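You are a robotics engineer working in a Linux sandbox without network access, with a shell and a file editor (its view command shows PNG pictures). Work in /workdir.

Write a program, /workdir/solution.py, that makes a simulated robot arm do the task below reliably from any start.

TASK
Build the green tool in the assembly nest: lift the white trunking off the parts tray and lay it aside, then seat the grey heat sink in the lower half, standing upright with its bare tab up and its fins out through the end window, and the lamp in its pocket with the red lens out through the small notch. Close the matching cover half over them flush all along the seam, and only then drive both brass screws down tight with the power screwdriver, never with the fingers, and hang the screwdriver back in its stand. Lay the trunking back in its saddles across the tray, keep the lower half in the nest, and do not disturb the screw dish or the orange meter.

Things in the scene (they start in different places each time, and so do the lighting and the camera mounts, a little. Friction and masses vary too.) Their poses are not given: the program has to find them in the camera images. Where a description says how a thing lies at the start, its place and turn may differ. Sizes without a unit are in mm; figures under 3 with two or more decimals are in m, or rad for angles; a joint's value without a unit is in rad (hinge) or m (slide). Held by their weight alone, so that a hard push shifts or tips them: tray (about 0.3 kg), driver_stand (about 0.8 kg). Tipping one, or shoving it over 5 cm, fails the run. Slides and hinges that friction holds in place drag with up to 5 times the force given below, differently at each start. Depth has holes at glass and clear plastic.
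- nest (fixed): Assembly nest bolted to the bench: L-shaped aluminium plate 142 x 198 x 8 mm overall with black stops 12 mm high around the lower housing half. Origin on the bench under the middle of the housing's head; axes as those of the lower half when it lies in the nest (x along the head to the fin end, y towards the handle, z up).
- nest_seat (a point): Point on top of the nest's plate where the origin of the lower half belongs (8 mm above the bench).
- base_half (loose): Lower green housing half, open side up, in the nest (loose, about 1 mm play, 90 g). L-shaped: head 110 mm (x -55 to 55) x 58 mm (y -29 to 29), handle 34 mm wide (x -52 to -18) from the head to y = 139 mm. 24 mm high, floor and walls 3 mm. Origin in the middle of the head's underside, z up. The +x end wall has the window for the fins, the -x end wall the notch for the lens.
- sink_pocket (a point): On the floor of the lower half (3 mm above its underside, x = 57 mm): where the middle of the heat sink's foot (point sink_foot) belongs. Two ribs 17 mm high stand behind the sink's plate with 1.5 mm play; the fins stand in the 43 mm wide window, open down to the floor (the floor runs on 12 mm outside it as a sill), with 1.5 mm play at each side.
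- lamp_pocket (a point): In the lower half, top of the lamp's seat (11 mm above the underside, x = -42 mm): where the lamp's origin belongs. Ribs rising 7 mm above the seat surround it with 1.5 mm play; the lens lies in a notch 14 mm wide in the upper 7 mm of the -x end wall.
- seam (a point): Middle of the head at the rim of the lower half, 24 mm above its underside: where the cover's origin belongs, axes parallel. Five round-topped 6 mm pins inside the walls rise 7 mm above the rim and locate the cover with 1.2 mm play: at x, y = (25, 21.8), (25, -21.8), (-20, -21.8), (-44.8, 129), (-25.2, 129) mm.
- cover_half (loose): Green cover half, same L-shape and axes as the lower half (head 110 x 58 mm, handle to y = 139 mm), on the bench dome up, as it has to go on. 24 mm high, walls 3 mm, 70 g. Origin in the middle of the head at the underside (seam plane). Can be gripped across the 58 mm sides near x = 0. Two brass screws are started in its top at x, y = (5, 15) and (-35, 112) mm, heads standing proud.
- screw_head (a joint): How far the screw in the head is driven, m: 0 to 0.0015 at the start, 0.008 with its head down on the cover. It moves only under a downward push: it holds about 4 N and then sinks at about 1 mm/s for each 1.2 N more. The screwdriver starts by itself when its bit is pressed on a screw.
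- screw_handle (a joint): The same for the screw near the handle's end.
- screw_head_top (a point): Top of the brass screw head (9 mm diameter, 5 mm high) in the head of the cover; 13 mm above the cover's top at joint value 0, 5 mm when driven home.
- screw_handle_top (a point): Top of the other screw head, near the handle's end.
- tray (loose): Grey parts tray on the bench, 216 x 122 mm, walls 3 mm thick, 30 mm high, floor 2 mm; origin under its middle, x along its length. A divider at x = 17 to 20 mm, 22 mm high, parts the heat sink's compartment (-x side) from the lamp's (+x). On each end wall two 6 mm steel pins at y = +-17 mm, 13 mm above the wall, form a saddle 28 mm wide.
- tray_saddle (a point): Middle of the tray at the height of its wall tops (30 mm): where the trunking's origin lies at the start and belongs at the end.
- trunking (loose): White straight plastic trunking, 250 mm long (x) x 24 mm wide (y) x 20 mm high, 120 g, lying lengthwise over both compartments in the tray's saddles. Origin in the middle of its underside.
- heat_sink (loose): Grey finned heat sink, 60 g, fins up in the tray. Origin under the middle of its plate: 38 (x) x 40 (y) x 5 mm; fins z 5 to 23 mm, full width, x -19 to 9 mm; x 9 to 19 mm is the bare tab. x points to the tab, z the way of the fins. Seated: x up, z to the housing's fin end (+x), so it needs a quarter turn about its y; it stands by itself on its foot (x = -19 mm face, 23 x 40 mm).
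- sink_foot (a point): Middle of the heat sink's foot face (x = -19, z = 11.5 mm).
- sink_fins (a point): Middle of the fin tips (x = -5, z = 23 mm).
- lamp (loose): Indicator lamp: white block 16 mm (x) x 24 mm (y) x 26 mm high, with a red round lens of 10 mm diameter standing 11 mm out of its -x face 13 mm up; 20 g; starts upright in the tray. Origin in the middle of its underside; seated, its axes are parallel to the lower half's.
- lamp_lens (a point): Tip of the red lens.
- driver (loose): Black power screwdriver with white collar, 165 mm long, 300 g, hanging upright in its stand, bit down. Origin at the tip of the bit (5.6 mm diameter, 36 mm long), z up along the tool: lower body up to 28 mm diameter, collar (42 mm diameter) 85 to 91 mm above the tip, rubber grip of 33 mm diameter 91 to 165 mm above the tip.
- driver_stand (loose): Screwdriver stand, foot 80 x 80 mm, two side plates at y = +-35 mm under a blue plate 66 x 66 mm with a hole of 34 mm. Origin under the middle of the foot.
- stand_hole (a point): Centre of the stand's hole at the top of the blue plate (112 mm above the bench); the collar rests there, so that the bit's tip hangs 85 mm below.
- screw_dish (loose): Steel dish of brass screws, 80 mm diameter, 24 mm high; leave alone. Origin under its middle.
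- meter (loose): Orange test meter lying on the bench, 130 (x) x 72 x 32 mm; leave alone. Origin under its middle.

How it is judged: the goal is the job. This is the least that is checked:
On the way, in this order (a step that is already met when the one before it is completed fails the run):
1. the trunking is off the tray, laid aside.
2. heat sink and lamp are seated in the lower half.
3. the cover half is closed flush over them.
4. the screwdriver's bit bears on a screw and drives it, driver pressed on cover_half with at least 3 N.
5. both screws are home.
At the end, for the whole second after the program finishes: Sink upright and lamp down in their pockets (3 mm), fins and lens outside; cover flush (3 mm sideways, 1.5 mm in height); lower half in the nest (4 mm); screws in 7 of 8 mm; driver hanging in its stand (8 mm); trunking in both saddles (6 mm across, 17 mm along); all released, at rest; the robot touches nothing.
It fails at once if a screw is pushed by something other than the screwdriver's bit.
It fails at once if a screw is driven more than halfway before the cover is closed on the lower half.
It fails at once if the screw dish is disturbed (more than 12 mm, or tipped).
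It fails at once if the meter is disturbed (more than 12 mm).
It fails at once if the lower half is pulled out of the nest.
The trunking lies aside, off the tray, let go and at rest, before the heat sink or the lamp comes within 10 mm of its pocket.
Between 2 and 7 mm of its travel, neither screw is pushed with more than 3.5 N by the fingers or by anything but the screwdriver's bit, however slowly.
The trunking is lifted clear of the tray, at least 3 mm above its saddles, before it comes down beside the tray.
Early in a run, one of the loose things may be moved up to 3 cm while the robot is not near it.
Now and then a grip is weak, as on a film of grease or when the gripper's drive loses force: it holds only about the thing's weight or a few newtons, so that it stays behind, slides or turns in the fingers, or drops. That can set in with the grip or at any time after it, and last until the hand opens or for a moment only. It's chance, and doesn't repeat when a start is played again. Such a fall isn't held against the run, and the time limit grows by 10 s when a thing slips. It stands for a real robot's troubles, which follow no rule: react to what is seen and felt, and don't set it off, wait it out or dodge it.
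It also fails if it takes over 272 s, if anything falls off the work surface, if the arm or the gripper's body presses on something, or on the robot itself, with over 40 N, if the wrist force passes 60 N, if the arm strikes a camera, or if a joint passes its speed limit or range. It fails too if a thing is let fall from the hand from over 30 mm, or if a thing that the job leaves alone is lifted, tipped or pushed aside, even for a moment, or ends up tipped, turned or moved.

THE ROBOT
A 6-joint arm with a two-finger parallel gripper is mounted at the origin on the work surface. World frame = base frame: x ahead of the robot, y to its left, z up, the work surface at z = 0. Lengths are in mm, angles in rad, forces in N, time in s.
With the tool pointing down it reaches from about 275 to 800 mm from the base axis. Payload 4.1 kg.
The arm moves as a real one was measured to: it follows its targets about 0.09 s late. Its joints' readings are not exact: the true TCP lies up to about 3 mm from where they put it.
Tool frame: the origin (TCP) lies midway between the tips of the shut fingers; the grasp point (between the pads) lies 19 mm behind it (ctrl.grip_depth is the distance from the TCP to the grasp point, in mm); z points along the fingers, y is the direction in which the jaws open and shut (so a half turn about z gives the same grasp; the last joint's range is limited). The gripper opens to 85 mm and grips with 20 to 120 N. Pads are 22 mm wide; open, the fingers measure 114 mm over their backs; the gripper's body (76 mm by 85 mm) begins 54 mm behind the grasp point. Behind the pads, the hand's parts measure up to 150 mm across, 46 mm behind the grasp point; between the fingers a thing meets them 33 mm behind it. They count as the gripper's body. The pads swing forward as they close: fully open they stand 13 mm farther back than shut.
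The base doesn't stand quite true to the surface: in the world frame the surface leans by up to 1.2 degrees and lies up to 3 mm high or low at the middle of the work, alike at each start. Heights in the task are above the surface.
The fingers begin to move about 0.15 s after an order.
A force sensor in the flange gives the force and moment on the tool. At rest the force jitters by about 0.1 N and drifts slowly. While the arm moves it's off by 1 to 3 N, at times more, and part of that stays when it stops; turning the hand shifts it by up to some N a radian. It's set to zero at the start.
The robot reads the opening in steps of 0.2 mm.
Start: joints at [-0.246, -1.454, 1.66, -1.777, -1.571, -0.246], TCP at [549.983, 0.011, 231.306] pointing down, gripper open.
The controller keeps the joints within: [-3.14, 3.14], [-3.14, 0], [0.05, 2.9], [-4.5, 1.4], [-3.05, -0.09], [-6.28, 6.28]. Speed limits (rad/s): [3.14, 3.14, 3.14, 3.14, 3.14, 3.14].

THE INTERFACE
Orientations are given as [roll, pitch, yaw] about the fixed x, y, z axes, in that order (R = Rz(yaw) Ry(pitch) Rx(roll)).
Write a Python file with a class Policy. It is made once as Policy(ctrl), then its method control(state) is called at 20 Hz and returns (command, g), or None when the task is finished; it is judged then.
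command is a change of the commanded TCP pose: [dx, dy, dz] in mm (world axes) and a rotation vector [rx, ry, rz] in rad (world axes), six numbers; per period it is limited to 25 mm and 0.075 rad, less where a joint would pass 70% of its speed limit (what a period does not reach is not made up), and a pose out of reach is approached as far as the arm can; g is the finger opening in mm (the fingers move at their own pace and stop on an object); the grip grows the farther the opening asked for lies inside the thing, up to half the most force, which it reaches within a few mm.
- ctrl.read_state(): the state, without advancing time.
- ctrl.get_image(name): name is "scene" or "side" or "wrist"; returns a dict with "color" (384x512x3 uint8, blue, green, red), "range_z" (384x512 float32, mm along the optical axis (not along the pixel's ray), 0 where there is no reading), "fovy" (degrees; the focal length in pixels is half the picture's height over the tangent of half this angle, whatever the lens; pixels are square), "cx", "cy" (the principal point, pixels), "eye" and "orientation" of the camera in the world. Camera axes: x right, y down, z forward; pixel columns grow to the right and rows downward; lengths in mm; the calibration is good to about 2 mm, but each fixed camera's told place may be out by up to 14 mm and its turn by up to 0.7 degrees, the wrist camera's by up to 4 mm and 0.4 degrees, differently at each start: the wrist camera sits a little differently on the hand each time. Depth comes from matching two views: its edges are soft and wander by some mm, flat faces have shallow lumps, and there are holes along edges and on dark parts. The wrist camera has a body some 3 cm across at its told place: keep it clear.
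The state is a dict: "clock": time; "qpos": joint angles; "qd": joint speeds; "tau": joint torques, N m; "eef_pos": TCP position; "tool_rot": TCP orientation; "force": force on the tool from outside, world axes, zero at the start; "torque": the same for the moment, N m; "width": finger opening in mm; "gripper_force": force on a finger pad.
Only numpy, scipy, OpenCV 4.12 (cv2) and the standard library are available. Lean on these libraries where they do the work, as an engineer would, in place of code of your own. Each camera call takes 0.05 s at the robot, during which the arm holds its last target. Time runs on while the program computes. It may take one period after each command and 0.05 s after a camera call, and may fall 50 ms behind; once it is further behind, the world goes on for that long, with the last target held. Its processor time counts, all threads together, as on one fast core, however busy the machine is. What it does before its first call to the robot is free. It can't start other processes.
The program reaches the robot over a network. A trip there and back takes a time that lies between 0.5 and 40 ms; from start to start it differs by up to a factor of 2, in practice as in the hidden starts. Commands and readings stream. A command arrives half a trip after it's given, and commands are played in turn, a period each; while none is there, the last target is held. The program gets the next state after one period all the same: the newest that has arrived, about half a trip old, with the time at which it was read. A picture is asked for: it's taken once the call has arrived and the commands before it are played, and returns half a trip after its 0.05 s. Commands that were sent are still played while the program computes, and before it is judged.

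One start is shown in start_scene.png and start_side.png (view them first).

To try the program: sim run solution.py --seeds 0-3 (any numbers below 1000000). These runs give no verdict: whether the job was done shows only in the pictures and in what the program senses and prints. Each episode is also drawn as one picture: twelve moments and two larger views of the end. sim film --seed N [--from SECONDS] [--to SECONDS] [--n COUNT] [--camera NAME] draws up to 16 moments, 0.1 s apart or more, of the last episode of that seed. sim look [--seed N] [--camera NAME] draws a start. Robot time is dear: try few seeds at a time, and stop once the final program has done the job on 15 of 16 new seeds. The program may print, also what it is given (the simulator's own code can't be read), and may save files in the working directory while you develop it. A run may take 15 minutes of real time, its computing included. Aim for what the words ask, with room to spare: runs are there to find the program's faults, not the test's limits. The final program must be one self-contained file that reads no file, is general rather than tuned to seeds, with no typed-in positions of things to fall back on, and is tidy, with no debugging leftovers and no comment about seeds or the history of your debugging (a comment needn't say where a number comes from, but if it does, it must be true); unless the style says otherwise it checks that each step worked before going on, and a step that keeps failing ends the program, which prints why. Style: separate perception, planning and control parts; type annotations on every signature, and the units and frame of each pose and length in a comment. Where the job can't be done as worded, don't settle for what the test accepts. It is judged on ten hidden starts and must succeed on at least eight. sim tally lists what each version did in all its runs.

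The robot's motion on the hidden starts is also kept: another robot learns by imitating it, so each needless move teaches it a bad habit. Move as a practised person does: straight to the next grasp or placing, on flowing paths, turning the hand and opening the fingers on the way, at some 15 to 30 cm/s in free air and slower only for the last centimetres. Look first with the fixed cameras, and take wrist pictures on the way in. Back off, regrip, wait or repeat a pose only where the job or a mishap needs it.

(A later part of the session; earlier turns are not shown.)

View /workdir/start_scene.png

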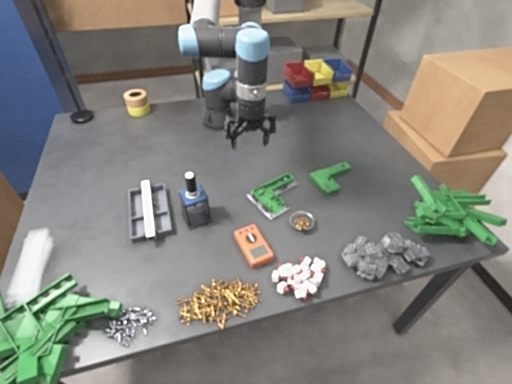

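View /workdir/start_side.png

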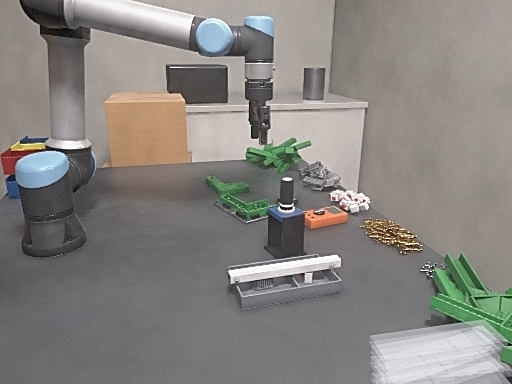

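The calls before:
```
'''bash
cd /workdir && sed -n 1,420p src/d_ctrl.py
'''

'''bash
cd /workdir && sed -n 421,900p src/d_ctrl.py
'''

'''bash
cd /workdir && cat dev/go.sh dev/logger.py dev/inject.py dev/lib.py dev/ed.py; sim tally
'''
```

```text

# ======================================================================================
# Control
# ======================================================================================

PERIOD = 0.05                                       # s
CRUISE, APPROACH, CLOSE, CREEP = 280.0, 130.0, 60.0, 7.0  # mm/s
FINGER_SPEED = 145.0                                # mm/s
SMOOTHING = np.hanning(10)[1:-1]                    # weights over the last lead poses
TRIES = 5                                           # of each step
FIRM = 15.0                                         # N on a pad; less is a weak grip


class Arm:
    """Smooth motion: a lead pose runs along a queue, and the arm is sent its moving average."""

    def __init__(self, state: dict[str, Any]) -> None:
        self.state = state
        self.bench = np.eye(4)  # the bench frame in the world frame
        self.opening = 85.0     # mm, as ordered
        self.sent = self.tool
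        self.lead = deque([self.sent] * len(SMOOTHING), maxlen=len(SMOOTHING))
        self.queue: deque[Pose] = deque()

    @property
    def tool(self) -> Pose:
        """Where the TCP is."""
        return inv(self.bench) @ pose(*self.state["eef_pos"], *self.state["tool_rot"])

    @property
    def end(self) -> Pose:
        """Where the TCP will be when the queue is played."""
        return self.queue[-1] if self.queue else self.lead[-1]

    def rebase(self, bench: Pose) -> None:
        """Adopt the bench frame (pose in the world frame) while at rest."""
        self.bench = bench
        self.sent = self.tool
        self.lead.extend([self.sent] * len(SMOOTHING))

    def go(self, poses: Sequence[Pose], speed: float) -> None:
        """Queue a way through the poses at speed (mm/s; turns count by TURN_ARM)."""
        way = np.array([self.end, *poses])
        turns = Rotation.from_matrix(way[:, :3, :3])
        lengths = np.hypot(np.linalg.norm(np.diff(way[:, :3, 3], axis=0), axis=1),
                           TURN_ARM * (turns[1:] * turns[:-1].inv()).magnitude())
        along = np.r_[0, np.cumsum(np.maximum(lengths / speed, least_times(way)) + 1e-7)]  # s
        ticks = np.linspace(0, along[-1], int(np.ceil(along[-1] / PERIOD)) + 1)[1:]
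        out = np.tile(np.eye(4), (len(ticks), 1, 1))
        out[:, :3, :3] = Slerp(along, turns)(ticks).as_matrix()
        out[:, :3, 3] = np.stack([np.interp(ticks, along, way[:, k, 3]) for k in range(3)], 1)
        self.queue.extend(out)

    def halt(self) -> None:
        """Stop at once where the arm is, which also takes the load off a contact."""
        self.hold(moved(self.sent, (self.tool - self.sent)[:3, 3]))

    def hold(self, tool: Pose) -> None:
        """Drop the queue and order this pose at once, without smoothing."""
        self.queue.clear()
        self.lead.extend([tool] * len(SMOOTHING))

    def nudge(self, height: float) -> None:
        """Add a rise (mm) to this period's command, without smoothing."""
        self.lead.extend([raised(tool, height) for tool in self.lead])

    def command(self) -> Array:
        """This period's change of the commanded pose (mm and rad, world axes)."""
        self.lead.append(self.queue.popleft() if self.queue else self.lead[-1])
        recent = np.array(self.lead)
        target = rigid(Rotation.from_matrix(recent[:, :3, :3]).mean(SMOOTHING),
                       np.average(recent[:, :3, 3], axis=0, weights=SMOOTHING))
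        shift, turn = target[:3, 3] - self.sent[:3, 3], turn_between(self.sent, target)
        self.sent = target
        return np.r_[self.bench[:3, :3] @ shift, self.bench[:3, :3] @ turn]


@dataclass
class Load:
    """What the hand carries."""
    name: str
    grip: Pose      # the part in the tool frame
    width: float    # mm, the part between the pads
    source: Pose    # the TCP when the part was gripped
    target: Pose    # where the part is to go
    returning: bool = False  # it is being put back where it was gripped


class Scene:
    """What is known of the things on the bench, and the pictures that keep it up to date."""

    def __init__(self, ctrl: Any, arm: Arm) -> None:
        self.ctrl, self.arm = ctrl, arm
        self.mount = np.eye(4)           # the wrist camera's true pose in its told frame
        self.tool_in_eye = np.eye(4)     # the TCP in the wrist camera's frame
        self.scene_eye = np.eye(4)       # the scene camera's corrected pose
        self.at: dict[str, Pose] = {}    # where each part was last seen or put
        self.clutter = np.zeros((0, 3))  # mm, points on all other things
        self.ground = 0.0                # mm, the bench's height at the place last looked at

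    def look_around(self) -> None:
        """Calibrate the cameras, and find the bench and the large parts."""
        image = self.ctrl.get_image("wrist")
        self.mount = mount_correction(image, self.arm.tool, self.arm.state["width"])
        view = View(image, told_eye(image) @ self.mount)
        self.tool_in_eye = inv(view.eye) @ self.arm.tool
        self.arm.rebase(bench_under(view.points(3)[0]))
        view.eye = inv(self.arm.bench) @ view.eye
        fixed = [fixed_view(self.ctrl.get_image(name)) for name in ("scene", "side")]
        self.at, self.clutter = survey(fixed)
        self.scene_eye = fixed[0].eye

        # What the wrist camera sees too tells by how much the fixed cameras are out.
        points, colours = view.points(2)
        lower = locate(view, only(points, is_green(colours)), "lower half", self.at["lower half"], spread=0.2)
        stand = self.stand_in(view)
        shift = np.zeros(3)  # mm
        if stand.good:
            shift[:2] = (stand.pose - self.at["stand"])[:2, 3]
        elif lower.good:
            afar = [refine(other, SHAPES["lower half"], self.at["lower half"], floor=0).pose for other in fixed]
            shift[:2] = (lower.pose - np.mean(afar, axis=0))[:2, 3]
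        self.at = {name: moved(at, shift) for name, at in self.at.items()}
        self.clutter, self.scene_eye = self.clutter + shift, moved(self.scene_eye, shift)
        if lower.good:
            self.put("lower half", lower.pose)
        if stand.good:
            self.put("stand and screwdriver", stand.pose)

    def put(self, name: str, at: Pose) -> None:
        """Note a part's pose, and that of what goes with it."""
        if name == "stand and screwdriver":
            self.at["stand"], self.at["screwdriver"] = at, moved(self.at["screwdriver"], (at - self.at["stand"])[:3, 3])
        else:
            self.at[name] = at
        if name == "lower half":
            self.at["nest"] = raised(at, -NEST_SEAT)

    def snap(self) -> View:
        """Take a wrist picture."""
        image = self.ctrl.get_image("wrist")
        return View(image, inv(self.arm.bench) @ told_eye(image) @ self.mount)

    def obstacles(self, *without: str) -> Array:
        """Points (mm) on everything but the parts named."""
        parts = [apply(at, skin(SHAPES[name], 3)) for name, at in self.at.items() if name not in without]
        return np.concatenate([self.clutter, *parts])

    def note_ground(self, view: View, at: Pose) -> None:
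        """Measure the bench's height under a pose."""
        self.ground = float(apply(view.bench(), at[:3, 3] * [1, 1, 0])[2])

    def stand_in(self, view: View) -> Fit:
        """The stand with the screwdriver, if the wrist picture takes it in."""
        stand = self.at["stand"]
        if not view.shows(raised(stand, 112)[:3, 3]) or view.eye[2, 3] < 260:
            return Fit(stand, 0.0, 0.0)
        return locate(view, view.points(2)[0], "stand and screwdriver", stand, spread=0.4)

    def watch_stand(self) -> None:
        """Check with the scene camera that the stand, which the hand passes closely, has not been moved."""
        stand = self.at["stand"]
        if np.linalg.norm((self.arm.tool - stand)[:2, 3]) > 170:
            view = View(self.ctrl.get_image("scene"), self.scene_eye)
            fit = refine(view, SHAPES["stand and screwdriver"], stand, floor=0)
            if not fit.good:
                fit = find_stand(view, stand[:3, 3], 60)
            if fit.good and distance(fit.pose, stand) > 9:
                self.put("stand and screwdriver", fit.pose)

    def update(self, view: View, name: str) -> bool:
        """Refine a part's pose by a picture that may show it only in part; returns whether it did."""
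        fit = refine(view, SHAPES[name], self.at[name], floor=0)
        if name != "lower half" and fit.match < (0.93 if name == "tray" else 0.75):  # it may have been moved
            fit = max(fit, locate(view, view.points(2)[0], name, self.at[name], spread=0.2), key=lambda f: f.match)
        if fit.good:
            self.put(name, fit.pose)
        return fit.good

    def see(self, view: View, name: str, radius: float = 45.0, spread: float = 0.3) -> bool:
        """Look for a part within radius (mm) and spread (rad) of its last pose; returns whether it is there."""
        guess = self.at[name]
        self.note_ground(view, guess)
        points, _ = view.points(2)
        for other in {"tray", "lower half"} - {name}:
            points = only(points, ~within(points, SHAPES[other], self.at[other], 3))
        lying, floor = on_bench(SHAPES[name], guess, self.ground + 1), None
        if distance(lying, guess) < 8:
            guess, floor = lying, self.ground + 1 - lying[2, 3]
        fit = locate(view, points, name, guess, radius, spread, floor)
        if fit.good:
            self.put(name, fit.pose)
        return fit.good

    def recognise(self, view: View, name: str) -> bool:
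        """Look for a part in any pose among what else a wrist picture shows; returns whether it is there."""
        for host in ("tray", "lower half"):
            if view.shows(apply(self.at[host], skin(SHAPES[host], 20))).mean() > 0.4:
                self.update(view, host)
        known = {other: at for other, at in self.at.items() if other != name}
        clumps = strangers(view, known, 3.5, (view.eye @ self.tool_in_eye)[2, 3] - 15)
        clumps.sort(key=lambda clump: np.linalg.norm(clump.mean(0)[:2] - self.at[name][:2, 3]))
        at, score = self.at[name], 0.0
        for clump in [clump for clump in clumps if not self.is_clutter(clump)][:3]:
            if score < 0.65:
                at, score = max((at, score), identify(view, name, clump), key=lambda found: found[1])
        if score < 0.5:
            return False
        if name == "screwdriver":  # round, so its turn about its own axis is ours to choose
            at = at @ pose(yaw=np.arctan2(at[2, 1], at[2, 0]))
        elif angle_between(at, levelled(at)) < 0.25:
            flat = refine(view, SHAPES[name], levelled(at))
            if flat.match > refine(view, SHAPES[name], at, (), blurs=(2,)).match - 0.05:
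                at = flat.pose
        if name == "trunking":
            at = upright_bar(at)
        self.put(name, at)
        self.note_ground(view, at)
        return True

    def is_clutter(self, clump: Array) -> bool:
        """Whether a clump of points (mm) is one of the things that are to be left alone."""
        return bool(np.mean(cKDTree(self.clutter[::3, :2]).query(clump[::5, :2])[0] < 8) > 0.85)

    def stray_places(self, name: str) -> list[Array]:
        """Places (mm) where the scene camera shows something new, nearest a lost part's last pose first."""
        view = View(self.ctrl.get_image("scene"), self.scene_eye)
        known = {other: at for other, at in self.at.items() if other != name}
        places = [clump.mean(0) for clump in strangers(view, known, 9, 90) if not self.is_clutter(clump)]
        places = [p for p in places if p[0] > 100 and WORK_RING[0] < np.hypot(*p[:2]) < WORK_RING[1]]
        return sorted(places, key=lambda p: np.linalg.norm(p[:2] - self.at[name][:2, 3]))

    def seat_of(self, name: str, like: Pose | None = None) -> Pose:
        """Where a part belongs; for a symmetric part, the way round that is nearest like, or its last pose."""
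        seat = self.at[SEATS[name].host] @ SEATS[name].pose
        yaw = heading(inv(seat) @ (self.at[name] if like is None else like))
        return seat @ pose(yaw={"screwdriver": yaw, "trunking": np.pi * round(yaw / np.pi)}.get(name, 0))

    def spot_for(self, name: str, like: Pose) -> Pose:
        """A free place on the bench for a part, turned as in like, on its way from there to its seat."""
        return free_spot(self.obstacles(name), SHAPES[name], like, self.seat_of(name), self.ground)

    def off_seat(self, name: str) -> Array:
        """How far (mm, along the host's axes) any corner of a part lies from where it belongs."""
        corners = np.array(SHAPES[name])[:, CORNERS].reshape(-1, 3)
        host = inv(self.at[SEATS[name].host])
        return np.abs(apply(host @ self.at[name], corners) - apply(host @ self.seat_of(name), corners)).max(0)

    def seated(self, name: str) -> bool:
        return name in self.at and bool(np.all(self.off_seat(name) < SEATS[name].play))

    def inspect(self, view: View, name: str) -> bool:
        """Measure a part that should be in its seat; returns whether it is."""
        host = SEATS[name].host
        if name == "cover":  # it hides its host, so the bench around it is the reference for its height
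            fit = refine(view, SHAPES[name], self.seat_of(name), FREE)
            at = raised(inv(view.bench()) @ fit.pose, self.at["nest"][2, 3])
        else:
            self.update(view, host)
            if name == "trunking":
                fit = locate(view, view.points(2)[0], name, self.seat_of(name), spread=0.1, floor=None)
            else:
                fit = refine(view, SHAPES[name], self.seat_of(name), (0, 1, 2) if name == "screwdriver" else FLAT)
            at = fit.pose
        self.put(name, at)
        return fit.good and label_agrees(view, name, at) and self.seated(name)


class Job:
    """The task, as routines that yield once per control period."""

    def __init__(self, ctrl: Any, arm: Arm) -> None:
        self.arm, self.scene = arm, Scene(ctrl, arm)
        self.load: Load | None = None
        self.missing: str | None = None  # a part that has to be looked for
        self.loose = {0, 1}              # the screws that are not yet home

    # ---- The steps. Each can be begun again after a mishap. ----

    def run(self) -> Steps:
        self.scene.look_around()
        yield
        yield from self.persist("lay the trunking aside", self.clear_tray)
        yield from self.persist("seat the heat sink", lambda: self.install("heat sink"))
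        yield from self.persist("seat the lamp", lambda: self.install("lamp", "heat sink"))
        yield from self.persist("close the cover", lambda: self.install("cover"))
        yield from self.persist("drive the screws and hang the screwdriver", self.fasten)
        yield from self.persist("lay the trunking back", lambda: self.install("trunking"))
        yield from self.wait(len(self.arm.queue) + len(SMOOTHING))

    def persist(self, title: str, step: Callable[[], Steps]) -> Steps:
        """Carry out a step, recovering from mishaps a few times before giving up."""
        for attempt in range(TRIES):
            try:
                if attempt:
                    yield from self.recover()
                yield from step()
                self.report(f"done: {title}")
                return
            except Mishap as why:
                self.report(f"mishap: {why}")
                last = why
        raise Mishap(f"could not {title}: {last}")

    def report(self, news: str) -> None:
        print(f"{self.arm.state['clock']:5.1f} s  {news}")

    def clear_tray(self) -> Steps:
        scene = self.scene
        bar = apply(scene.at["trunking"], skin(SHAPES["trunking"], 20))
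        if bar[:, 2].max() > 30 or within(bar, SHAPES["tray"], scene.at["tray"], 15).any():
            yield from self.fetch("trunking", lambda: scene.spot_for("trunking", levelled(scene.at["trunking"])))
            yield from self.set_down(scene.spot_for("trunking", levelled(scene.at["trunking"])))

    def install(self, *names: str) -> Steps:
        """Put each part in its seat unless it is there, and check all of them afterwards."""
        scene = self.scene
        if "heat sink" not in scene.at or "lamp" not in scene.at:
            yield from self.scan_tray()
        for name in names:
            if not scene.seated(name):
                yield from self.fetch(name, lambda: scene.seat_of(name))
                yield from self.insert()
                yield from self.withdraw([name, *(other for other in names if other != name)])

    def fasten(self) -> Steps:
        scene = self.scene
        if not scene.seated("screwdriver"):
            yield from self.rehang()
        if not self.loose:
            return
        over_screw = scene.at["cover"] @ pose(*SCREWS[min(self.loose)], SCREW_PROUD)
        yield from self.fetch("screwdriver", lambda: moved(levelled(scene.at["screwdriver"]),
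                                                           (over_screw - scene.at["screwdriver"])[:3, 3]))
        for screw in sorted(self.loose, key=lambda k: distance(scene.at["cover"] @ pose(*SCREWS[k]), scene.at["stand"]),
                            reverse=True):
            yield from self.drive(screw)
        yield from self.insert()
        yield from self.withdraw(["screwdriver"])

    def scan_tray(self) -> Steps:
        """Find heat sink and lamp in their compartments, on the way to them."""
        scene, tray, tool = self.scene, self.scene.at["tray"], self.arm.end
        look = pose(tray[0, 3], tray[1, 3], 125, yaw=heading(tool)) @ pose(-35, -22) @ DOWN
        look[:2, 3] += (tool - look)[:2, 3] * min(1.0, 40 / max(np.linalg.norm((tool - look)[:2, 3]), 1))
        view = yield from self.approach(look, raised(look, -30), 56)
        scene.update(view, "tray")
        for name, x in (("heat sink", -44), ("lamp", 62)):  # mm, the compartment's middle in the tray's frame
            yield
            scene.put(name, scene.at["tray"] @ pose(x, 0, 2))
            if not (scene.see(view, name, 55, np.pi) or scene.recognise(view, name)):
                del scene.at[name]
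                raise Mishap(f"the {name} is not in the tray")

    # ---- Picking ----

    def planner(self, name: str) -> GraspPlanner:
        return GraspPlanner(self.scene.obstacles(name), self.scene.ground, self.arm.end, self.arm.state["qpos"][5])

    def fetch(self, name: str, target: Callable[[], Pose]) -> Steps:
        """Pick a part up in a grip with which it can go to its target, turning it over first if it must."""
        for _ in range(TRIES):
            choice = self.planner(name).choose(GRASPS[name], self.scene.at[name], [target()])
            yield
            if choice is None:
                yield from self.turn_over(name)
            elif (yield from self.pick(name, choice)):
                return
        raise Mishap(f"the {name} cannot be brought into a good grip")

    def pick(self, name: str, choice: Choice) -> Steps:
        """Grip a part and begin to lift it; returns False if it is found to lie too differently."""
        arm, scene, grasp = self.arm, self.scene, choice.grasp
        expected = scene.at[name]
        tall = name == "screwdriver" and scene.seated(name)
        ahead, back = VIEWPOINTS[name]
        tool = expected @ grasp.tool
        view = yield from self.approach(tool @ pose(ahead, 0, -back), tool @ pose(0.7 * ahead, 0, 35 - back), grasp.opening)
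        if not (yield from self.sight(view, name)):
            self.missing = name
            raise Mishap(f"the {name} is not where it was")
        if angle_between(expected, scene.at[name]) > 0.35:
            return False
        if distance(expected, scene.at[name]) > 8 and not self.planner(name).choose([grasp], scene.at[name], [choice.target]):
            return False

        tool = scene.at[name] @ grasp.tool
        arm.queue.clear()
        arm.go([tool @ pose(z=-62 if tall else -38), tool @ pose(z=-8)], APPROACH)
        arm.go([tool], CLOSE)
        yield from self.wait(len(arm.queue) + 2)
        arm.opening = grasp.width + 4
        yield from self.wait(1 + round((grasp.opening - arm.opening) / (FINGER_SPEED * PERIOD)))
        for squeeze in (-2.5, -1, 0.5, 2, 3.5, 5):  # mm; closing gently does not jam the part down
            arm.opening = grasp.width - squeeze
            yield
        if self.loose and name != "screwdriver":
            scene.watch_stand()
        yield from self.wait(3)
        if arm.state["gripper_force"] < FIRM or abs(arm.state["width"] + 1.5 - grasp.width) > 2.5:
            arm.opening = grasp.opening
            yield from self.wait(6)
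            raise Mishap(f"the fingers did not close firmly on the {name}")
        self.load = Load(name, inv(grasp.tool), grasp.width, tool, choice.target)
        arm.go([raised(tool, 95 if tall else 22)], APPROACH)
        return True

    def sight(self, view: View, name: str) -> Steps:
        """Measure the part about to be gripped, and what it rests in; returns whether it is seen."""
        scene = self.scene
        if name == "trunking" and "heat sink" not in scene.at and scene.seated(name):
            points, _ = view.points(2)
            first = locate(view, points, "tray and trunking", scene.at["tray"], radius=60)
            yield
            second = refine(view, SHAPES["tray and trunking"], first.pose @ FLIP, floor=0)
            best = max(first, second, key=lambda fit: fit.match)  # only the divider tells the ends apart
            if best.good:
                scene.put("tray", best.pose)
                scene.put(name, scene.seat_of(name))
            yield
```

```text
        elif name == "screwdriver" and scene.seated(name):
            stand = scene.stand_in(view)
            if stand.good:
                scene.put("stand and screwdriver", stand.pose)
                yield
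                if scene.inspect(view, name):
                    return True
        elif name in ("heat sink", "lamp") and distance(scene.at[name], scene.at["tray"]) < 125:
            scene.update(view, "tray")
            yield
        return scene.see(view, name) or scene.recognise(view, name)

    # ---- Placing ----

    def regard_load(self, view: View) -> bool:
        """Measure how the load sits in the fingers; returns whether it has shifted."""
        load = self.load
        grip = fit_in_hand(view, load.name, view.eye @ self.scene.tool_in_eye, load.grip)
        if grip is None:
            raise Mishap(f"the {load.name} is not seen in the fingers")
        slid, turned = distance(grip, load.grip), angle_between(grip, load.grip)
        load.grip = grip
        if turned > 0.4:
            raise Mishap(f"the {load.name} has turned in the fingers")
        return slid > 2.5 or turned > 0.06

    def insert(self) -> Steps:
        """Carry the load to its seat, lower it in and let go."""
        arm, scene, load = self.arm, self.scene, self.load
        seat = SEATS[load.name]
        if load.name == "screwdriver" and load.grip[2, 2] < -0.9:
            load.target = arm.end @ load.grip

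        for _ in range(2):
            tool = scene.seat_of(load.name, load.target) @ inv(load.grip)
            view = yield from self.approach(raised(tool, seat.look), raised(tool, max(seat.look - 30, seat.clear)))
            scene.update(view, seat.host)
            yield from self.wait(1)
            shifted = self.regard_load(view)
            yield from self.wait(1)
            tool = scene.seat_of(load.name, load.target) @ inv(load.grip)
            if shifted and load.name != "screwdriver" and not self.planner(load.name).can_place(tool, load.width):
                raise Mishap(f"the {load.name} has shifted in the fingers")
            arm.queue.clear()
            arm.go([raised(tool, seat.clear)], APPROACH)
            arm.go([raised(tool, seat.tight[0])], CLOSE)
            yield from self.wait(len(arm.queue) - 1)
            for _ in range(4):
                arm.go([raised(tool, min(seat.tight[1], (arm.end - tool)[2, 3]))], seat.speed)
                arm.go([raised(tool, 2)], CLOSE)
                arm.go([raised(tool, -1)], CREEP)
                force = yield from self.descend()
                if force is None or (arm.tool - tool)[2, 3] < 2.5:
                    yield from self.release()
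                    return
                if np.linalg.norm(force[:2]) < 0.25 * force[2]:
                    break
                tool = moved(tool, [*(0.5 * force[:2] / np.linalg.norm(force[:2])), 0])  # give way to a slope
                arm.go([raised(tool, (arm.end - tool)[2, 3] + 0.5)], CREEP)
            arm.go([raised(tool, seat.clear)], CLOSE)
        raise Mishap(f"the {load.name} catches on the {seat.host}")

    def set_down(self, spot: Pose) -> Steps:
        """Put the load down on the bench, at spot or as near to that pose as its grip allows, and let go."""
        arm, scene, load = self.arm, self.scene, self.load
        shape = SHAPES[load.name]
        tool = spot @ inv(load.grip)
        view = yield from self.approach(raised(tool, 50), raised(tool, 30))
        scene.note_ground(view, spot)
        grip = fit_in_hand(view, load.name, view.eye @ scene.tool_in_eye, load.grip)
        yield from self.wait(1)
        doubt = 20.0 if grip is None else 2.0  # mm, in the height at which it touches
        if grip is not None:
            load.grip = grip
            spot = resting(load.name, spot, tool @ grip, grip)
        tool = on_bench(shape, spot, scene.ground) @ inv(load.grip)
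        tips = apply(tool, skin(fingers(load.width), 3))[:, 2].min() - scene.ground  # mm
        arm.queue.clear()
        arm.go([raised(tool, doubt + 14)], APPROACH)
        arm.go([raised(tool, max(doubt, 2 - tips))], CLOSE)
        yield from self.wait(len(arm.queue))
        arm.go([raised(tool, -min(3, tips + 1))], CREEP)
        yield from self.descend()
        yield from self.release()
        arm.go([raised(arm.end, 25)], APPROACH)
        yield from self.wait(len(arm.queue) - 1)

    def descend(self) -> Steps:
        """Play the queue until the load touches; returns the force (N) of the touch, or None."""
        arm = self.arm
        history = deque([arm.state["force"]] * 8, maxlen=8)
        for _ in range(len(arm.queue) + len(SMOOTHING)):
            yield from self.wait(1)
            force = arm.state["force"] - np.median(history, axis=0)
            speed = distance(arm.lead[0], arm.lead[-1]) / (PERIOD * len(arm.lead))  # mm/s
            if force[2] > 3.5 + 0.06 * speed:
                arm.halt()
                return force
            history.append(arm.state["force"])
        return None

    def release(self) -> Steps:
        arm, load = self.arm, self.load
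        self.scene.put(load.name, arm.end @ load.grip)
        self.load = None
        arm.opening = load.width + 8
        arm.hold(moved(arm.end, arm.end[:3, 2] * [1.5, 1.5, 0]))  # the pads spring back and would drag the part
        for _ in range(12):
            yield
            if arm.state["width"] > load.width + 1:
                return
        raise Mishap("the fingers do not open")

    def withdraw(self, names: Sequence[str]) -> Steps:
        """Rise from the first part named; check on the way that it, and any other in sight, is in its seat."""
        arm = self.arm
        if names[0] == "trunking":  # far enough ahead to see its end
            arm.go([raised(arm.end, 40), raised(arm.end @ pose(x=45), 125)], 1.5 * APPROACH)
            yield from self.wait(len(arm.queue) + len(SMOOTHING))
        else:
            arm.go([raised(arm.end, 125 if names[0] == "screwdriver" else 100)], APPROACH)
            yield from self.wait(len(arm.queue) - 3)
        view = self.scene.snap()
        for name in names:
            yield
            if name != names[0] and refine(view, SHAPES[name], self.scene.at[name], (), blurs=(2,)).seen < 0.8:
                continue
            if not self.scene.inspect(view, name):
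                self.missing = name
                raise Mishap(f"the {name} is not properly in its seat")

    # ---- Screws ----

    def drive(self, screw: int) -> Steps:
        """Set the bit on a screw, push until it is home, and check it on the way up."""
        arm, scene, load = self.arm, self.scene, self.load
        yaw = heading(inv(scene.at["cover"]) @ arm.end @ load.grip)
        head = pose(*SCREWS[screw], SCREW_PROUD, yaw=yaw)  # cover frame
        tool = scene.at["cover"] @ head @ inv(load.grip)
        view = yield from self.approach(raised(tool, 38), raised(tool, 14))
        self.check_screws(view)
        yield from self.wait(1)
        self.regard_load(view)
        if arm.state["gripper_force"] < FIRM:
            raise Mishap("the grip on the screwdriver is too weak to push with")
        tool = scene.at["cover"] @ head @ inv(load.grip)
        arm.queue.clear()
        arm.go([raised(tool, 9), raised(tool, 2.5)], CLOSE)
        arm.go([raised(tool, 1.5)], CREEP)
        yield from self.wait(len(arm.queue) + 2)

        zero, running = arm.state["force"][2], 0.0  # N
        travel = SCREW_PROUD - SCREW_HOME           # mm
        for _ in range(round(10 / PERIOD)):
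            push, depth = arm.state["force"][2] - zero, (tool - arm.tool)[2, 3]
            if depth < travel - 2:
                running = max(running, push)
            if push > 31 or (push > max(running + 9, 16) and depth > travel - 1) or depth > travel + 7:
                break
            arm.nudge(-PERIOD * float(np.clip(0.4 * (35 - push), 1, 6.5)))
            yield
        if push > 12 and (depth > travel + 2 or arm.state["gripper_force"] < FIRM):
            yield from self.regrip_pressed(tool, depth - travel)
        arm.go([raised(arm.end, 22)], CLOSE)
        if push < 12 or depth < travel - 1.5:
            yield from self.wait(len(arm.queue))
            raise Mishap("a screw did not go home")
        self.loose.discard(screw)
        if not self.loose:
            arm.go([raised(arm.end, 45)], APPROACH)
            yield from self.wait(len(arm.queue) - 1)
            self.check_screws(scene.snap())
            if self.loose:
                raise Mishap("a screw still stands proud")

    def regrip_pressed(self, tool: Pose, slid: float) -> Steps:
        """Renew the grip on a screwdriver that has slid (mm) up to the palm, which holds it on the screw."""
        self.load.grip = pose(z=-max(slid, 0)) @ self.load.grip
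        for opening in (self.load.width + 5, self.load.width - 5):
            self.arm.opening = opening
            for _ in range(5):
                yield
        yield from self.wait(3)

    def check_screws(self, view: View) -> None:
        """Measure the closed cover, and take note of any driven screw that still stands proud."""
        fit = refine(view, SHAPES["cover"], self.scene.at["cover"], floor=-32)
        if not fit.good:
            raise Mishap("the cover is not seen on the lower half")
        self.scene.put("cover", fit.pose)
        self.loose |= {k for k in range(len(SCREWS)) if screw_travel_left(view, fit.pose, k) > 1.2}

    # ---- Recovering ----

    def recover(self) -> Steps:
        """Empty the hand safely and find any part that is missing."""
        arm = self.arm
        arm.queue.clear()
        if self.load:
            try:
                yield from self.unload()
            except Slip as why:
                self.report(f"mishap: {why}")
        if self.missing:
            yield from self.find(self.missing)

    def unload(self) -> Steps:
        """Put the load back where it came from if that is just below, else in a safe place."""
        arm, scene, load = self.arm, self.scene, self.load
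        if self.over_source():
            load.returning = True
            yield from self.wait(6)
            arm.go([raised(load.source, min(3, (arm.end - load.source)[2, 3]))], 25)
            arm.go([load.source], CREEP)
            yield from self.descend()
            yield from self.release()
        elif load.name == "screwdriver":
            yield from self.insert()
            yield from self.withdraw([load.name])
        else:
            now = arm.end @ load.grip
            yield from self.set_down(scene.spot_for(load.name, resting(load.name, now, now, load.grip)))

    def over_source(self) -> bool:
        """Whether the load is still above the place where it was gripped."""
        offset = (self.arm.tool - self.load.source)[:3, 3]
        return bool(np.linalg.norm(offset[:2]) < 12 and offset[2] < 100)

    def find(self, name: str) -> Steps:
        """Look for a part from above its last pose, then wherever the scene camera shows something new."""
        arm, scene = self.arm, self.scene
        places = deque([apply(scene.at[name], skin(SHAPES[name], 20)).mean(0)])
        for tried in range(4):
            if not places:
                break
            height = 150 if name in ("heat sink", "lamp") else 230
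            look = pose(*places.popleft()[:2], height, yaw=heading(arm.end)) @ pose(-25, -22) @ DOWN
            look[:2, 3] *= np.clip(np.linalg.norm(look[:2, 3]), 340, 740) / np.linalg.norm(look[:2, 3])
            arm.go([raised(arm.end, 30)], APPROACH)
            self.travel(look)
            yield from self.wait(len(arm.queue) // 2)
            arm.opening = 85
            yield from self.wait(len(arm.queue) + len(SMOOTHING))
            if scene.recognise(scene.snap(), name):
                self.missing = None
                return
            if not tried:
                places.extend(scene.stray_places(name))
        raise Mishap(f"the {name} cannot be found")

    def turn_over(self, name: str) -> Steps:
        """Move a part that no one grip can take to its seat to a free place, stood as usefully as can be."""
        scene, planner = self.scene, self.planner(name)
        for rest in RESTS[name]:
            spot = scene.spot_for(name, tipped_to(scene.at[name], rest))
            targets = [moved(pose(yaw=yaw) @ moved(spot, -spot[:3, 3]), spot[:3, 3]) for yaw in all_round(np.pi / 4)]
            yield
            onward = [planner.onward(GRASPS[name], target, scene.seat_of(name, target)) for target in targets]
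            yield
            choice = planner.choose(RESCUE_GRASPS.get(name, GRASPS[name]), scene.at[name], targets, onward)
            if choice:
                yield
                if (yield from self.pick(name, choice)):
                    yield from self.set_down(choice.target)
                return
        raise Mishap(f"there is no room to grip the {name}")

    def rehang(self) -> Steps:
        """Pick the fallen screwdriver up by its side and hang it in its stand."""
        hangers = [self.scene.at["stand"] @ HANGER @ pose(yaw=yaw) for yaw in all_round(np.pi / 6)]
        for _ in range(TRIES):
            choice = self.planner("screwdriver").choose(RESCUE_GRASPS["screwdriver"], self.scene.at["screwdriver"], hangers)
            if choice is None:
                break
            if (yield from self.pick("screwdriver", choice)):
                yield from self.insert()
                yield from self.withdraw(["screwdriver"])
                return
        raise Mishap("there is no room to grip the fallen screwdriver")

    # ---- Moving ----

    def travel(self, goal: Pose) -> None:
        """Queue a free way to a TCP pose."""
        opening = 4.0 * np.ceil(max(self.arm.opening, self.arm.state["width"]) / 4)
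        body = [skin(fingers(opening) + hand_body(opening), 22)]
        carried = [self.load.name] if self.load else []
        body += [apply(self.load.grip, skin(SHAPES[name], 20)) for name in carried]
        self.arm.go(route(self.scene.obstacles(*carried), self.arm.end, goal, np.concatenate(body)), CRUISE)

    def approach(self, look: Pose, hover: Pose, opening: float | None = None) -> Steps:
        """Go to the TCP pose look and drift on to hover; returns the picture taken on the way.

        The fingers go to the opening (mm) meanwhile.
        """
        self.arm.opening = opening or self.arm.opening
        self.travel(look)
        yield from self.wait(len(self.arm.queue))
        self.arm.go([hover], CLOSE)
        yield from self.wait(4)
        view = self.scene.snap()
        yield from self.wait(1)
        return view

    def wait(self, periods: int) -> Steps:
        """Let the arm move on, watching for a knock and for a failing grip."""
        arm = self.arm
        for _ in range(periods):
            yield
            if np.linalg.norm(arm.state["force"]) > 42:
                arm.halt()
                raise Mishap("the hand ran into something")
            load = self.load
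            if load is None or arm.state["gripper_force"] > FIRM:
                continue
            lost, lifting = arm.state["width"] < arm.opening + 0.7, self.over_source()
            if lifting and (lost or not load.returning):
                arm.hold(arm.sent)
            if lost:
                if not lifting:
                    self.scene.put(load.name, on_bench(SHAPES[load.name], arm.tool @ load.grip, 0))
                    self.missing = load.name
                self.load = None
                raise Slip(f"the {load.name} slipped out of the fingers")
            if lifting and not load.returning:
                raise Mishap(f"the grip on the {load.name} is weak")


class Policy:
    def __init__(self, ctrl: Any) -> None:
        for shape in SHAPES.values():  # fill the caches before the clock starts
            creases(shape), skin(shape, 3), skin(shape, 20)
        self.arm = Arm(ctrl.read_state())
        self.job = Job(ctrl, self.arm)
        self.steps = self.job.run()

    def control(self, state: dict[str, Any]) -> tuple[Array, float] | None:
        self.arm.state = state
        try:
            next(self.steps)
        except StopIteration:
            return None
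        except Mishap as why:
            print(f"Stopped: {why}.")
            return None
        return self.arm.command(), self.arm.opening
```

```text
#!/bin/bash
# usage: go.sh seeds [extra.py]
cd /workdir; cat src/a_head.py src/b_perc.py src/c_plan.py src/d_ctrl.py > solution.py; cat solution.py dev/logger.py $2 > dev/run.py
sim run dev/run.py --seeds $1 > data/last.txt
python3 - <<'P'
import re,os
t=open('/workdir/data/last.txt').read()
for b in re.split(r'(?m)^(?=seed \d+:)',t):
    m=re.match(r'seed (\d+):',b); f=re.search(r'LOG (\S+)',b)
    if m and f: os.replace(f[1],'/workdir/data/r%s.pkl'%m[1])
print(re.sub(r' *LOG \S+\n','',t))
P


# ---- development logging ----
import pickle, os, time, traceback, warnings; warnings.simplefilter("ignore")
np.set_printoptions(precision=2, suppress=True, linewidth=200)
def show(T): return np.round(np.r_[T[:3, 3], np.degrees(Rotation.from_matrix(T[:3, :3]).as_euler('xyz'))], 2)
def rel(a, b): return np.r_[(b - a)[:3, 3], np.degrees(turn_between(a, b))]
def _wrap(cls, name, after):
    f = getattr(cls, name)
    def g(s, view, n=None, *a):
        old = s.at.get(n); r = f(s, view, n, *a); after(s, n, old, r); return r
    setattr(cls, name, g)
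_last = [None]; _refine = refine
def refine(*a, **k): _last[0] = _refine(*a, **k); return _last[0]
q = lambda: '%.2f/%.2f' % (_last[0].match, _last[0].seen)
VERBOSE = open("/workdir/dev/verbose").read().strip()=="1"
def P(*a):
    if VERBOSE: print('     ', *a)
_wrap(Scene, 'see', lambda s, n, old, r: P('see', n, r, rel(old, s.at[n])[[0, 1, 2, 5]], q(), 'ground %.1f' % s.ground))
_wrap(Scene, 'update', lambda s, n, old, r: (n == 'tray' and r) or P('upd', n, r, rel(old, s.at[n])[[0, 1, 2, 5]], q()))
_wrap(Scene, 'inspect', lambda s, n, old, r: P('INSPECT', n, r, rel(inv(s.at[SEATS[n].host]) @ s.seat_of(n), inv(s.at[SEATS[n].host]) @ s.at[n]), s.off_seat(n), q()))
_wrap(Scene, 'recognise', lambda s, n, old, r: print('      RECOGNISE', n, r, show(s.at[n])))
_fih = fit_in_hand
def fit_in_hand(v, n, t, g): r = _fih(v, n, t, g); P('hold', n, r if r is None else rel(g, r)[[0, 2, 4]], q()); return r
_stl = screw_travel_left
def screw_travel_left(v, c, k):
    r = _stl(v, c, k)
    if not r > 5: P('screw', k, round(r, 2))
    return r
_idf = identify
def identify(v, n, c): r = _idf(v, n, c); print('      identify', n, len(c), show(r[0]), round(r[1], 2)); return r
_desc = Job.descend
def _d(s):
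    r = yield from _desc(s); P('touch', r, 'left', len(s.arm.queue), 'z %.1f' % (s.arm.tool @ s.load.grip)[2, 3]); return r
Job.descend = _d
_P = Policy
class _Ctrl:
    def __init__(s, c, o): s.c, s.o = c, o
    def read_state(s): return s.c.read_state()
    def get_image(s, n):
        im = s.c.get_image(n); j = s.o.job
        s.o.pics.append(dict(im, cam=n, t=s.o.arm.state['clock'], st=s.o.arm.state, at={k: v.copy() for k, v in j.scene.at.items()}, bench=s.o.arm.bench, mount=j.scene.mount,
                             load=(j.load.name, j.load.grip.copy()) if j.load else None, clutter=j.scene.clutter, scene_eye=j.scene.scene_eye, tie=j.scene.tool_in_eye))
        return im
class Policy(_P):
    def __init__(s, c):
        s.pics, s.log = [], []; super().__init__(_Ctrl(c, s)); s.weak = False
    def control(s, st):
        t0 = time.process_time()
        try: out = super().control(st)
        except Exception: traceback.print_exc(file=__import__('sys').stdout); out = None
        w = bool(s.job.load) and st['gripper_force'] < 30
        if w != s.weak: print('      t=%.2f grip force %.1f width %.1f' % (st['clock'], st['gripper_force'], st['width']), s.job.load and s.job.load.name); s.weak = w
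        s.log.append(dict(st=st, out=out, sent=s.arm.sent, cpu=time.process_time() - t0, load=s.job.load.name if s.job.load else None))
        if out is not None and 'inject' in globals(): out = inject(s, st, out)
        if out is None:
            n = '/workdir/data/run_%d_%d.pkl' % (time.time(), os.getpid()); pickle.dump((s.pics, s.log), open(n, 'wb')); print('LOG', n)
        return out
import random
_rng = random.Random(os.getpid() * 7919 + int(time.time()))
_plan = dict(WANT)
_st = dict(name=None, t0=0, until=-1, g=0)
def inject(s, st, out):
    L = s.job.load
    if st['clock'] < _st['until']: return out[0], _st['g']
    if L is None: _st['name'] = None; return out
    if _st['name'] != L.name:
        _st.update(name=L.name, t0=st['clock'], when=_rng.uniform(*_plan[L.name]) if L.name in _plan else 1e9)
    if st['clock'] - _st['t0'] > _st['when']:
        del _plan[L.name]; _st.update(when=1e9, until=st['clock'] + 0.2, g=L.width + 2.5)
        print('      INJECT drop', L.name, 't=%.1f' % st['clock'], st['eef_pos']); return out[0], _st['g']
    return out
import sys,time,pickle; sys.path.insert(0,'/workdir/dev')
exec(''.join(open('/workdir/src/'+f).read() for f in('a_head.py','b_perc.py','c_plan.py','d_ctrl.py')))
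np.set_printoptions(precision=2,suppress=True,linewidth=200)
def show(T): return np.round(np.r_[T[:3,3],np.degrees(Rotation.from_matrix(T[:3,:3]).as_euler('xyz'))],2)
def load(s): return pickle.load(open(f'/workdir/data/r{s}.pkl','rb'))
def vw(p): return View(p,inv(p['bench'])@told_eye(p)@p['mount'])
def sheet(s,out='pics/v.png',cols=4,sel=None):
    pics,log=load(s); t=[]
    for i,p in enumerate(pics):
        if p['cam']!='wrist' or (sel and i not in sel): continue
        c=p['color'].copy(); cv2.putText(c,'%d t=%.1f'%(i,p['t']),(5,20),0,.7,(0,255,255),2); t.append(c)
    while len(t)%cols: t.append(t[0]*0)
    cv2.imwrite(out,np.vstack([np.hstack(t[i:i+cols]) for i in range(0,len(t),cols)]))
import warnings; warnings.simplefilter('ignore')
class _A: pass
def scene_at(p):
    sc=Scene(None,None); sc.at={k:v.copy() for k,v in p['at'].items()}; sc.clutter=p['clutter']; sc.tool_in_eye=p['tie']; sc.scene_eye=p['scene_eye']; return sc
def rel(a,b): return np.r_[(b-a)[:3,3],np.degrees(turn_between(a,b))]
class F:
    def __init__(s,p): s.p='/workdir/src/'+p; s.t=open(s.p).read()
    def r(s,a,b):
        assert s.t.count(a)==1,(s.t.count(a),a); s.t=s.t.replace(a,b); s.w(); return s
    def between(s,a,b,new):
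        i=s.t.index(a); j=s.t.index(b,i); s.t=s.t[:i]+new+s.t[j:]; s.w(); return s
    def w(s): open(s.p,'w').write(s.t)
version 1, dev/cap.py: 2 runs, on seeds 0-1; peak wrist force 0 N, highest fall 0 mm, largest shift of a thing to be left alone 0 mm
version 2, dev/cap.py: 18 runs, on seeds 2-19; peak wrist force 0 N, highest fall 0 mm, largest shift of a thing to be left alone 0 mm
version 3, dev/explore.py: 1 runs, on seeds 2; peak wrist force 3 N, highest fall 0 mm, largest shift of a thing to be left alone 0 mm
version 4, dev/probe.py: 3 runs, on seeds 3-5; peak wrist force 26 N, highest fall 0 mm, largest shift of a thing to be left alone 0 mm
version 5, dev/run.py: 2 runs, on seeds 1-2; peak wrist force 2 N, highest fall 0 mm, largest shift of a thing to be left alone 0 mm
version 6, dev/run.py: 2 runs, on seeds 1-2; peak wrist force 28 N, highest fall 0 mm, largest shift of a thing to be left alone 0 mm
version 7, dev/run.py: 4 runs, on seeds 2,9,16-17; peak wrist force 42 N, highest fall 0 mm, largest shift of a thing to be left alone 0 mm
version 8, dev/run.py: 4 runs, on seeds 0,3-4,11; peak wrist force 28 N, highest fall 0 mm, largest shift of a thing to be left alone 0 mm
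version 9, dev/run.py: 4 runs, on seeds 5-8; peak wrist force 52 N, highest fall 99 mm, largest shift of a thing to be left alone 0 mm
The program as it stands hasn't run.
```

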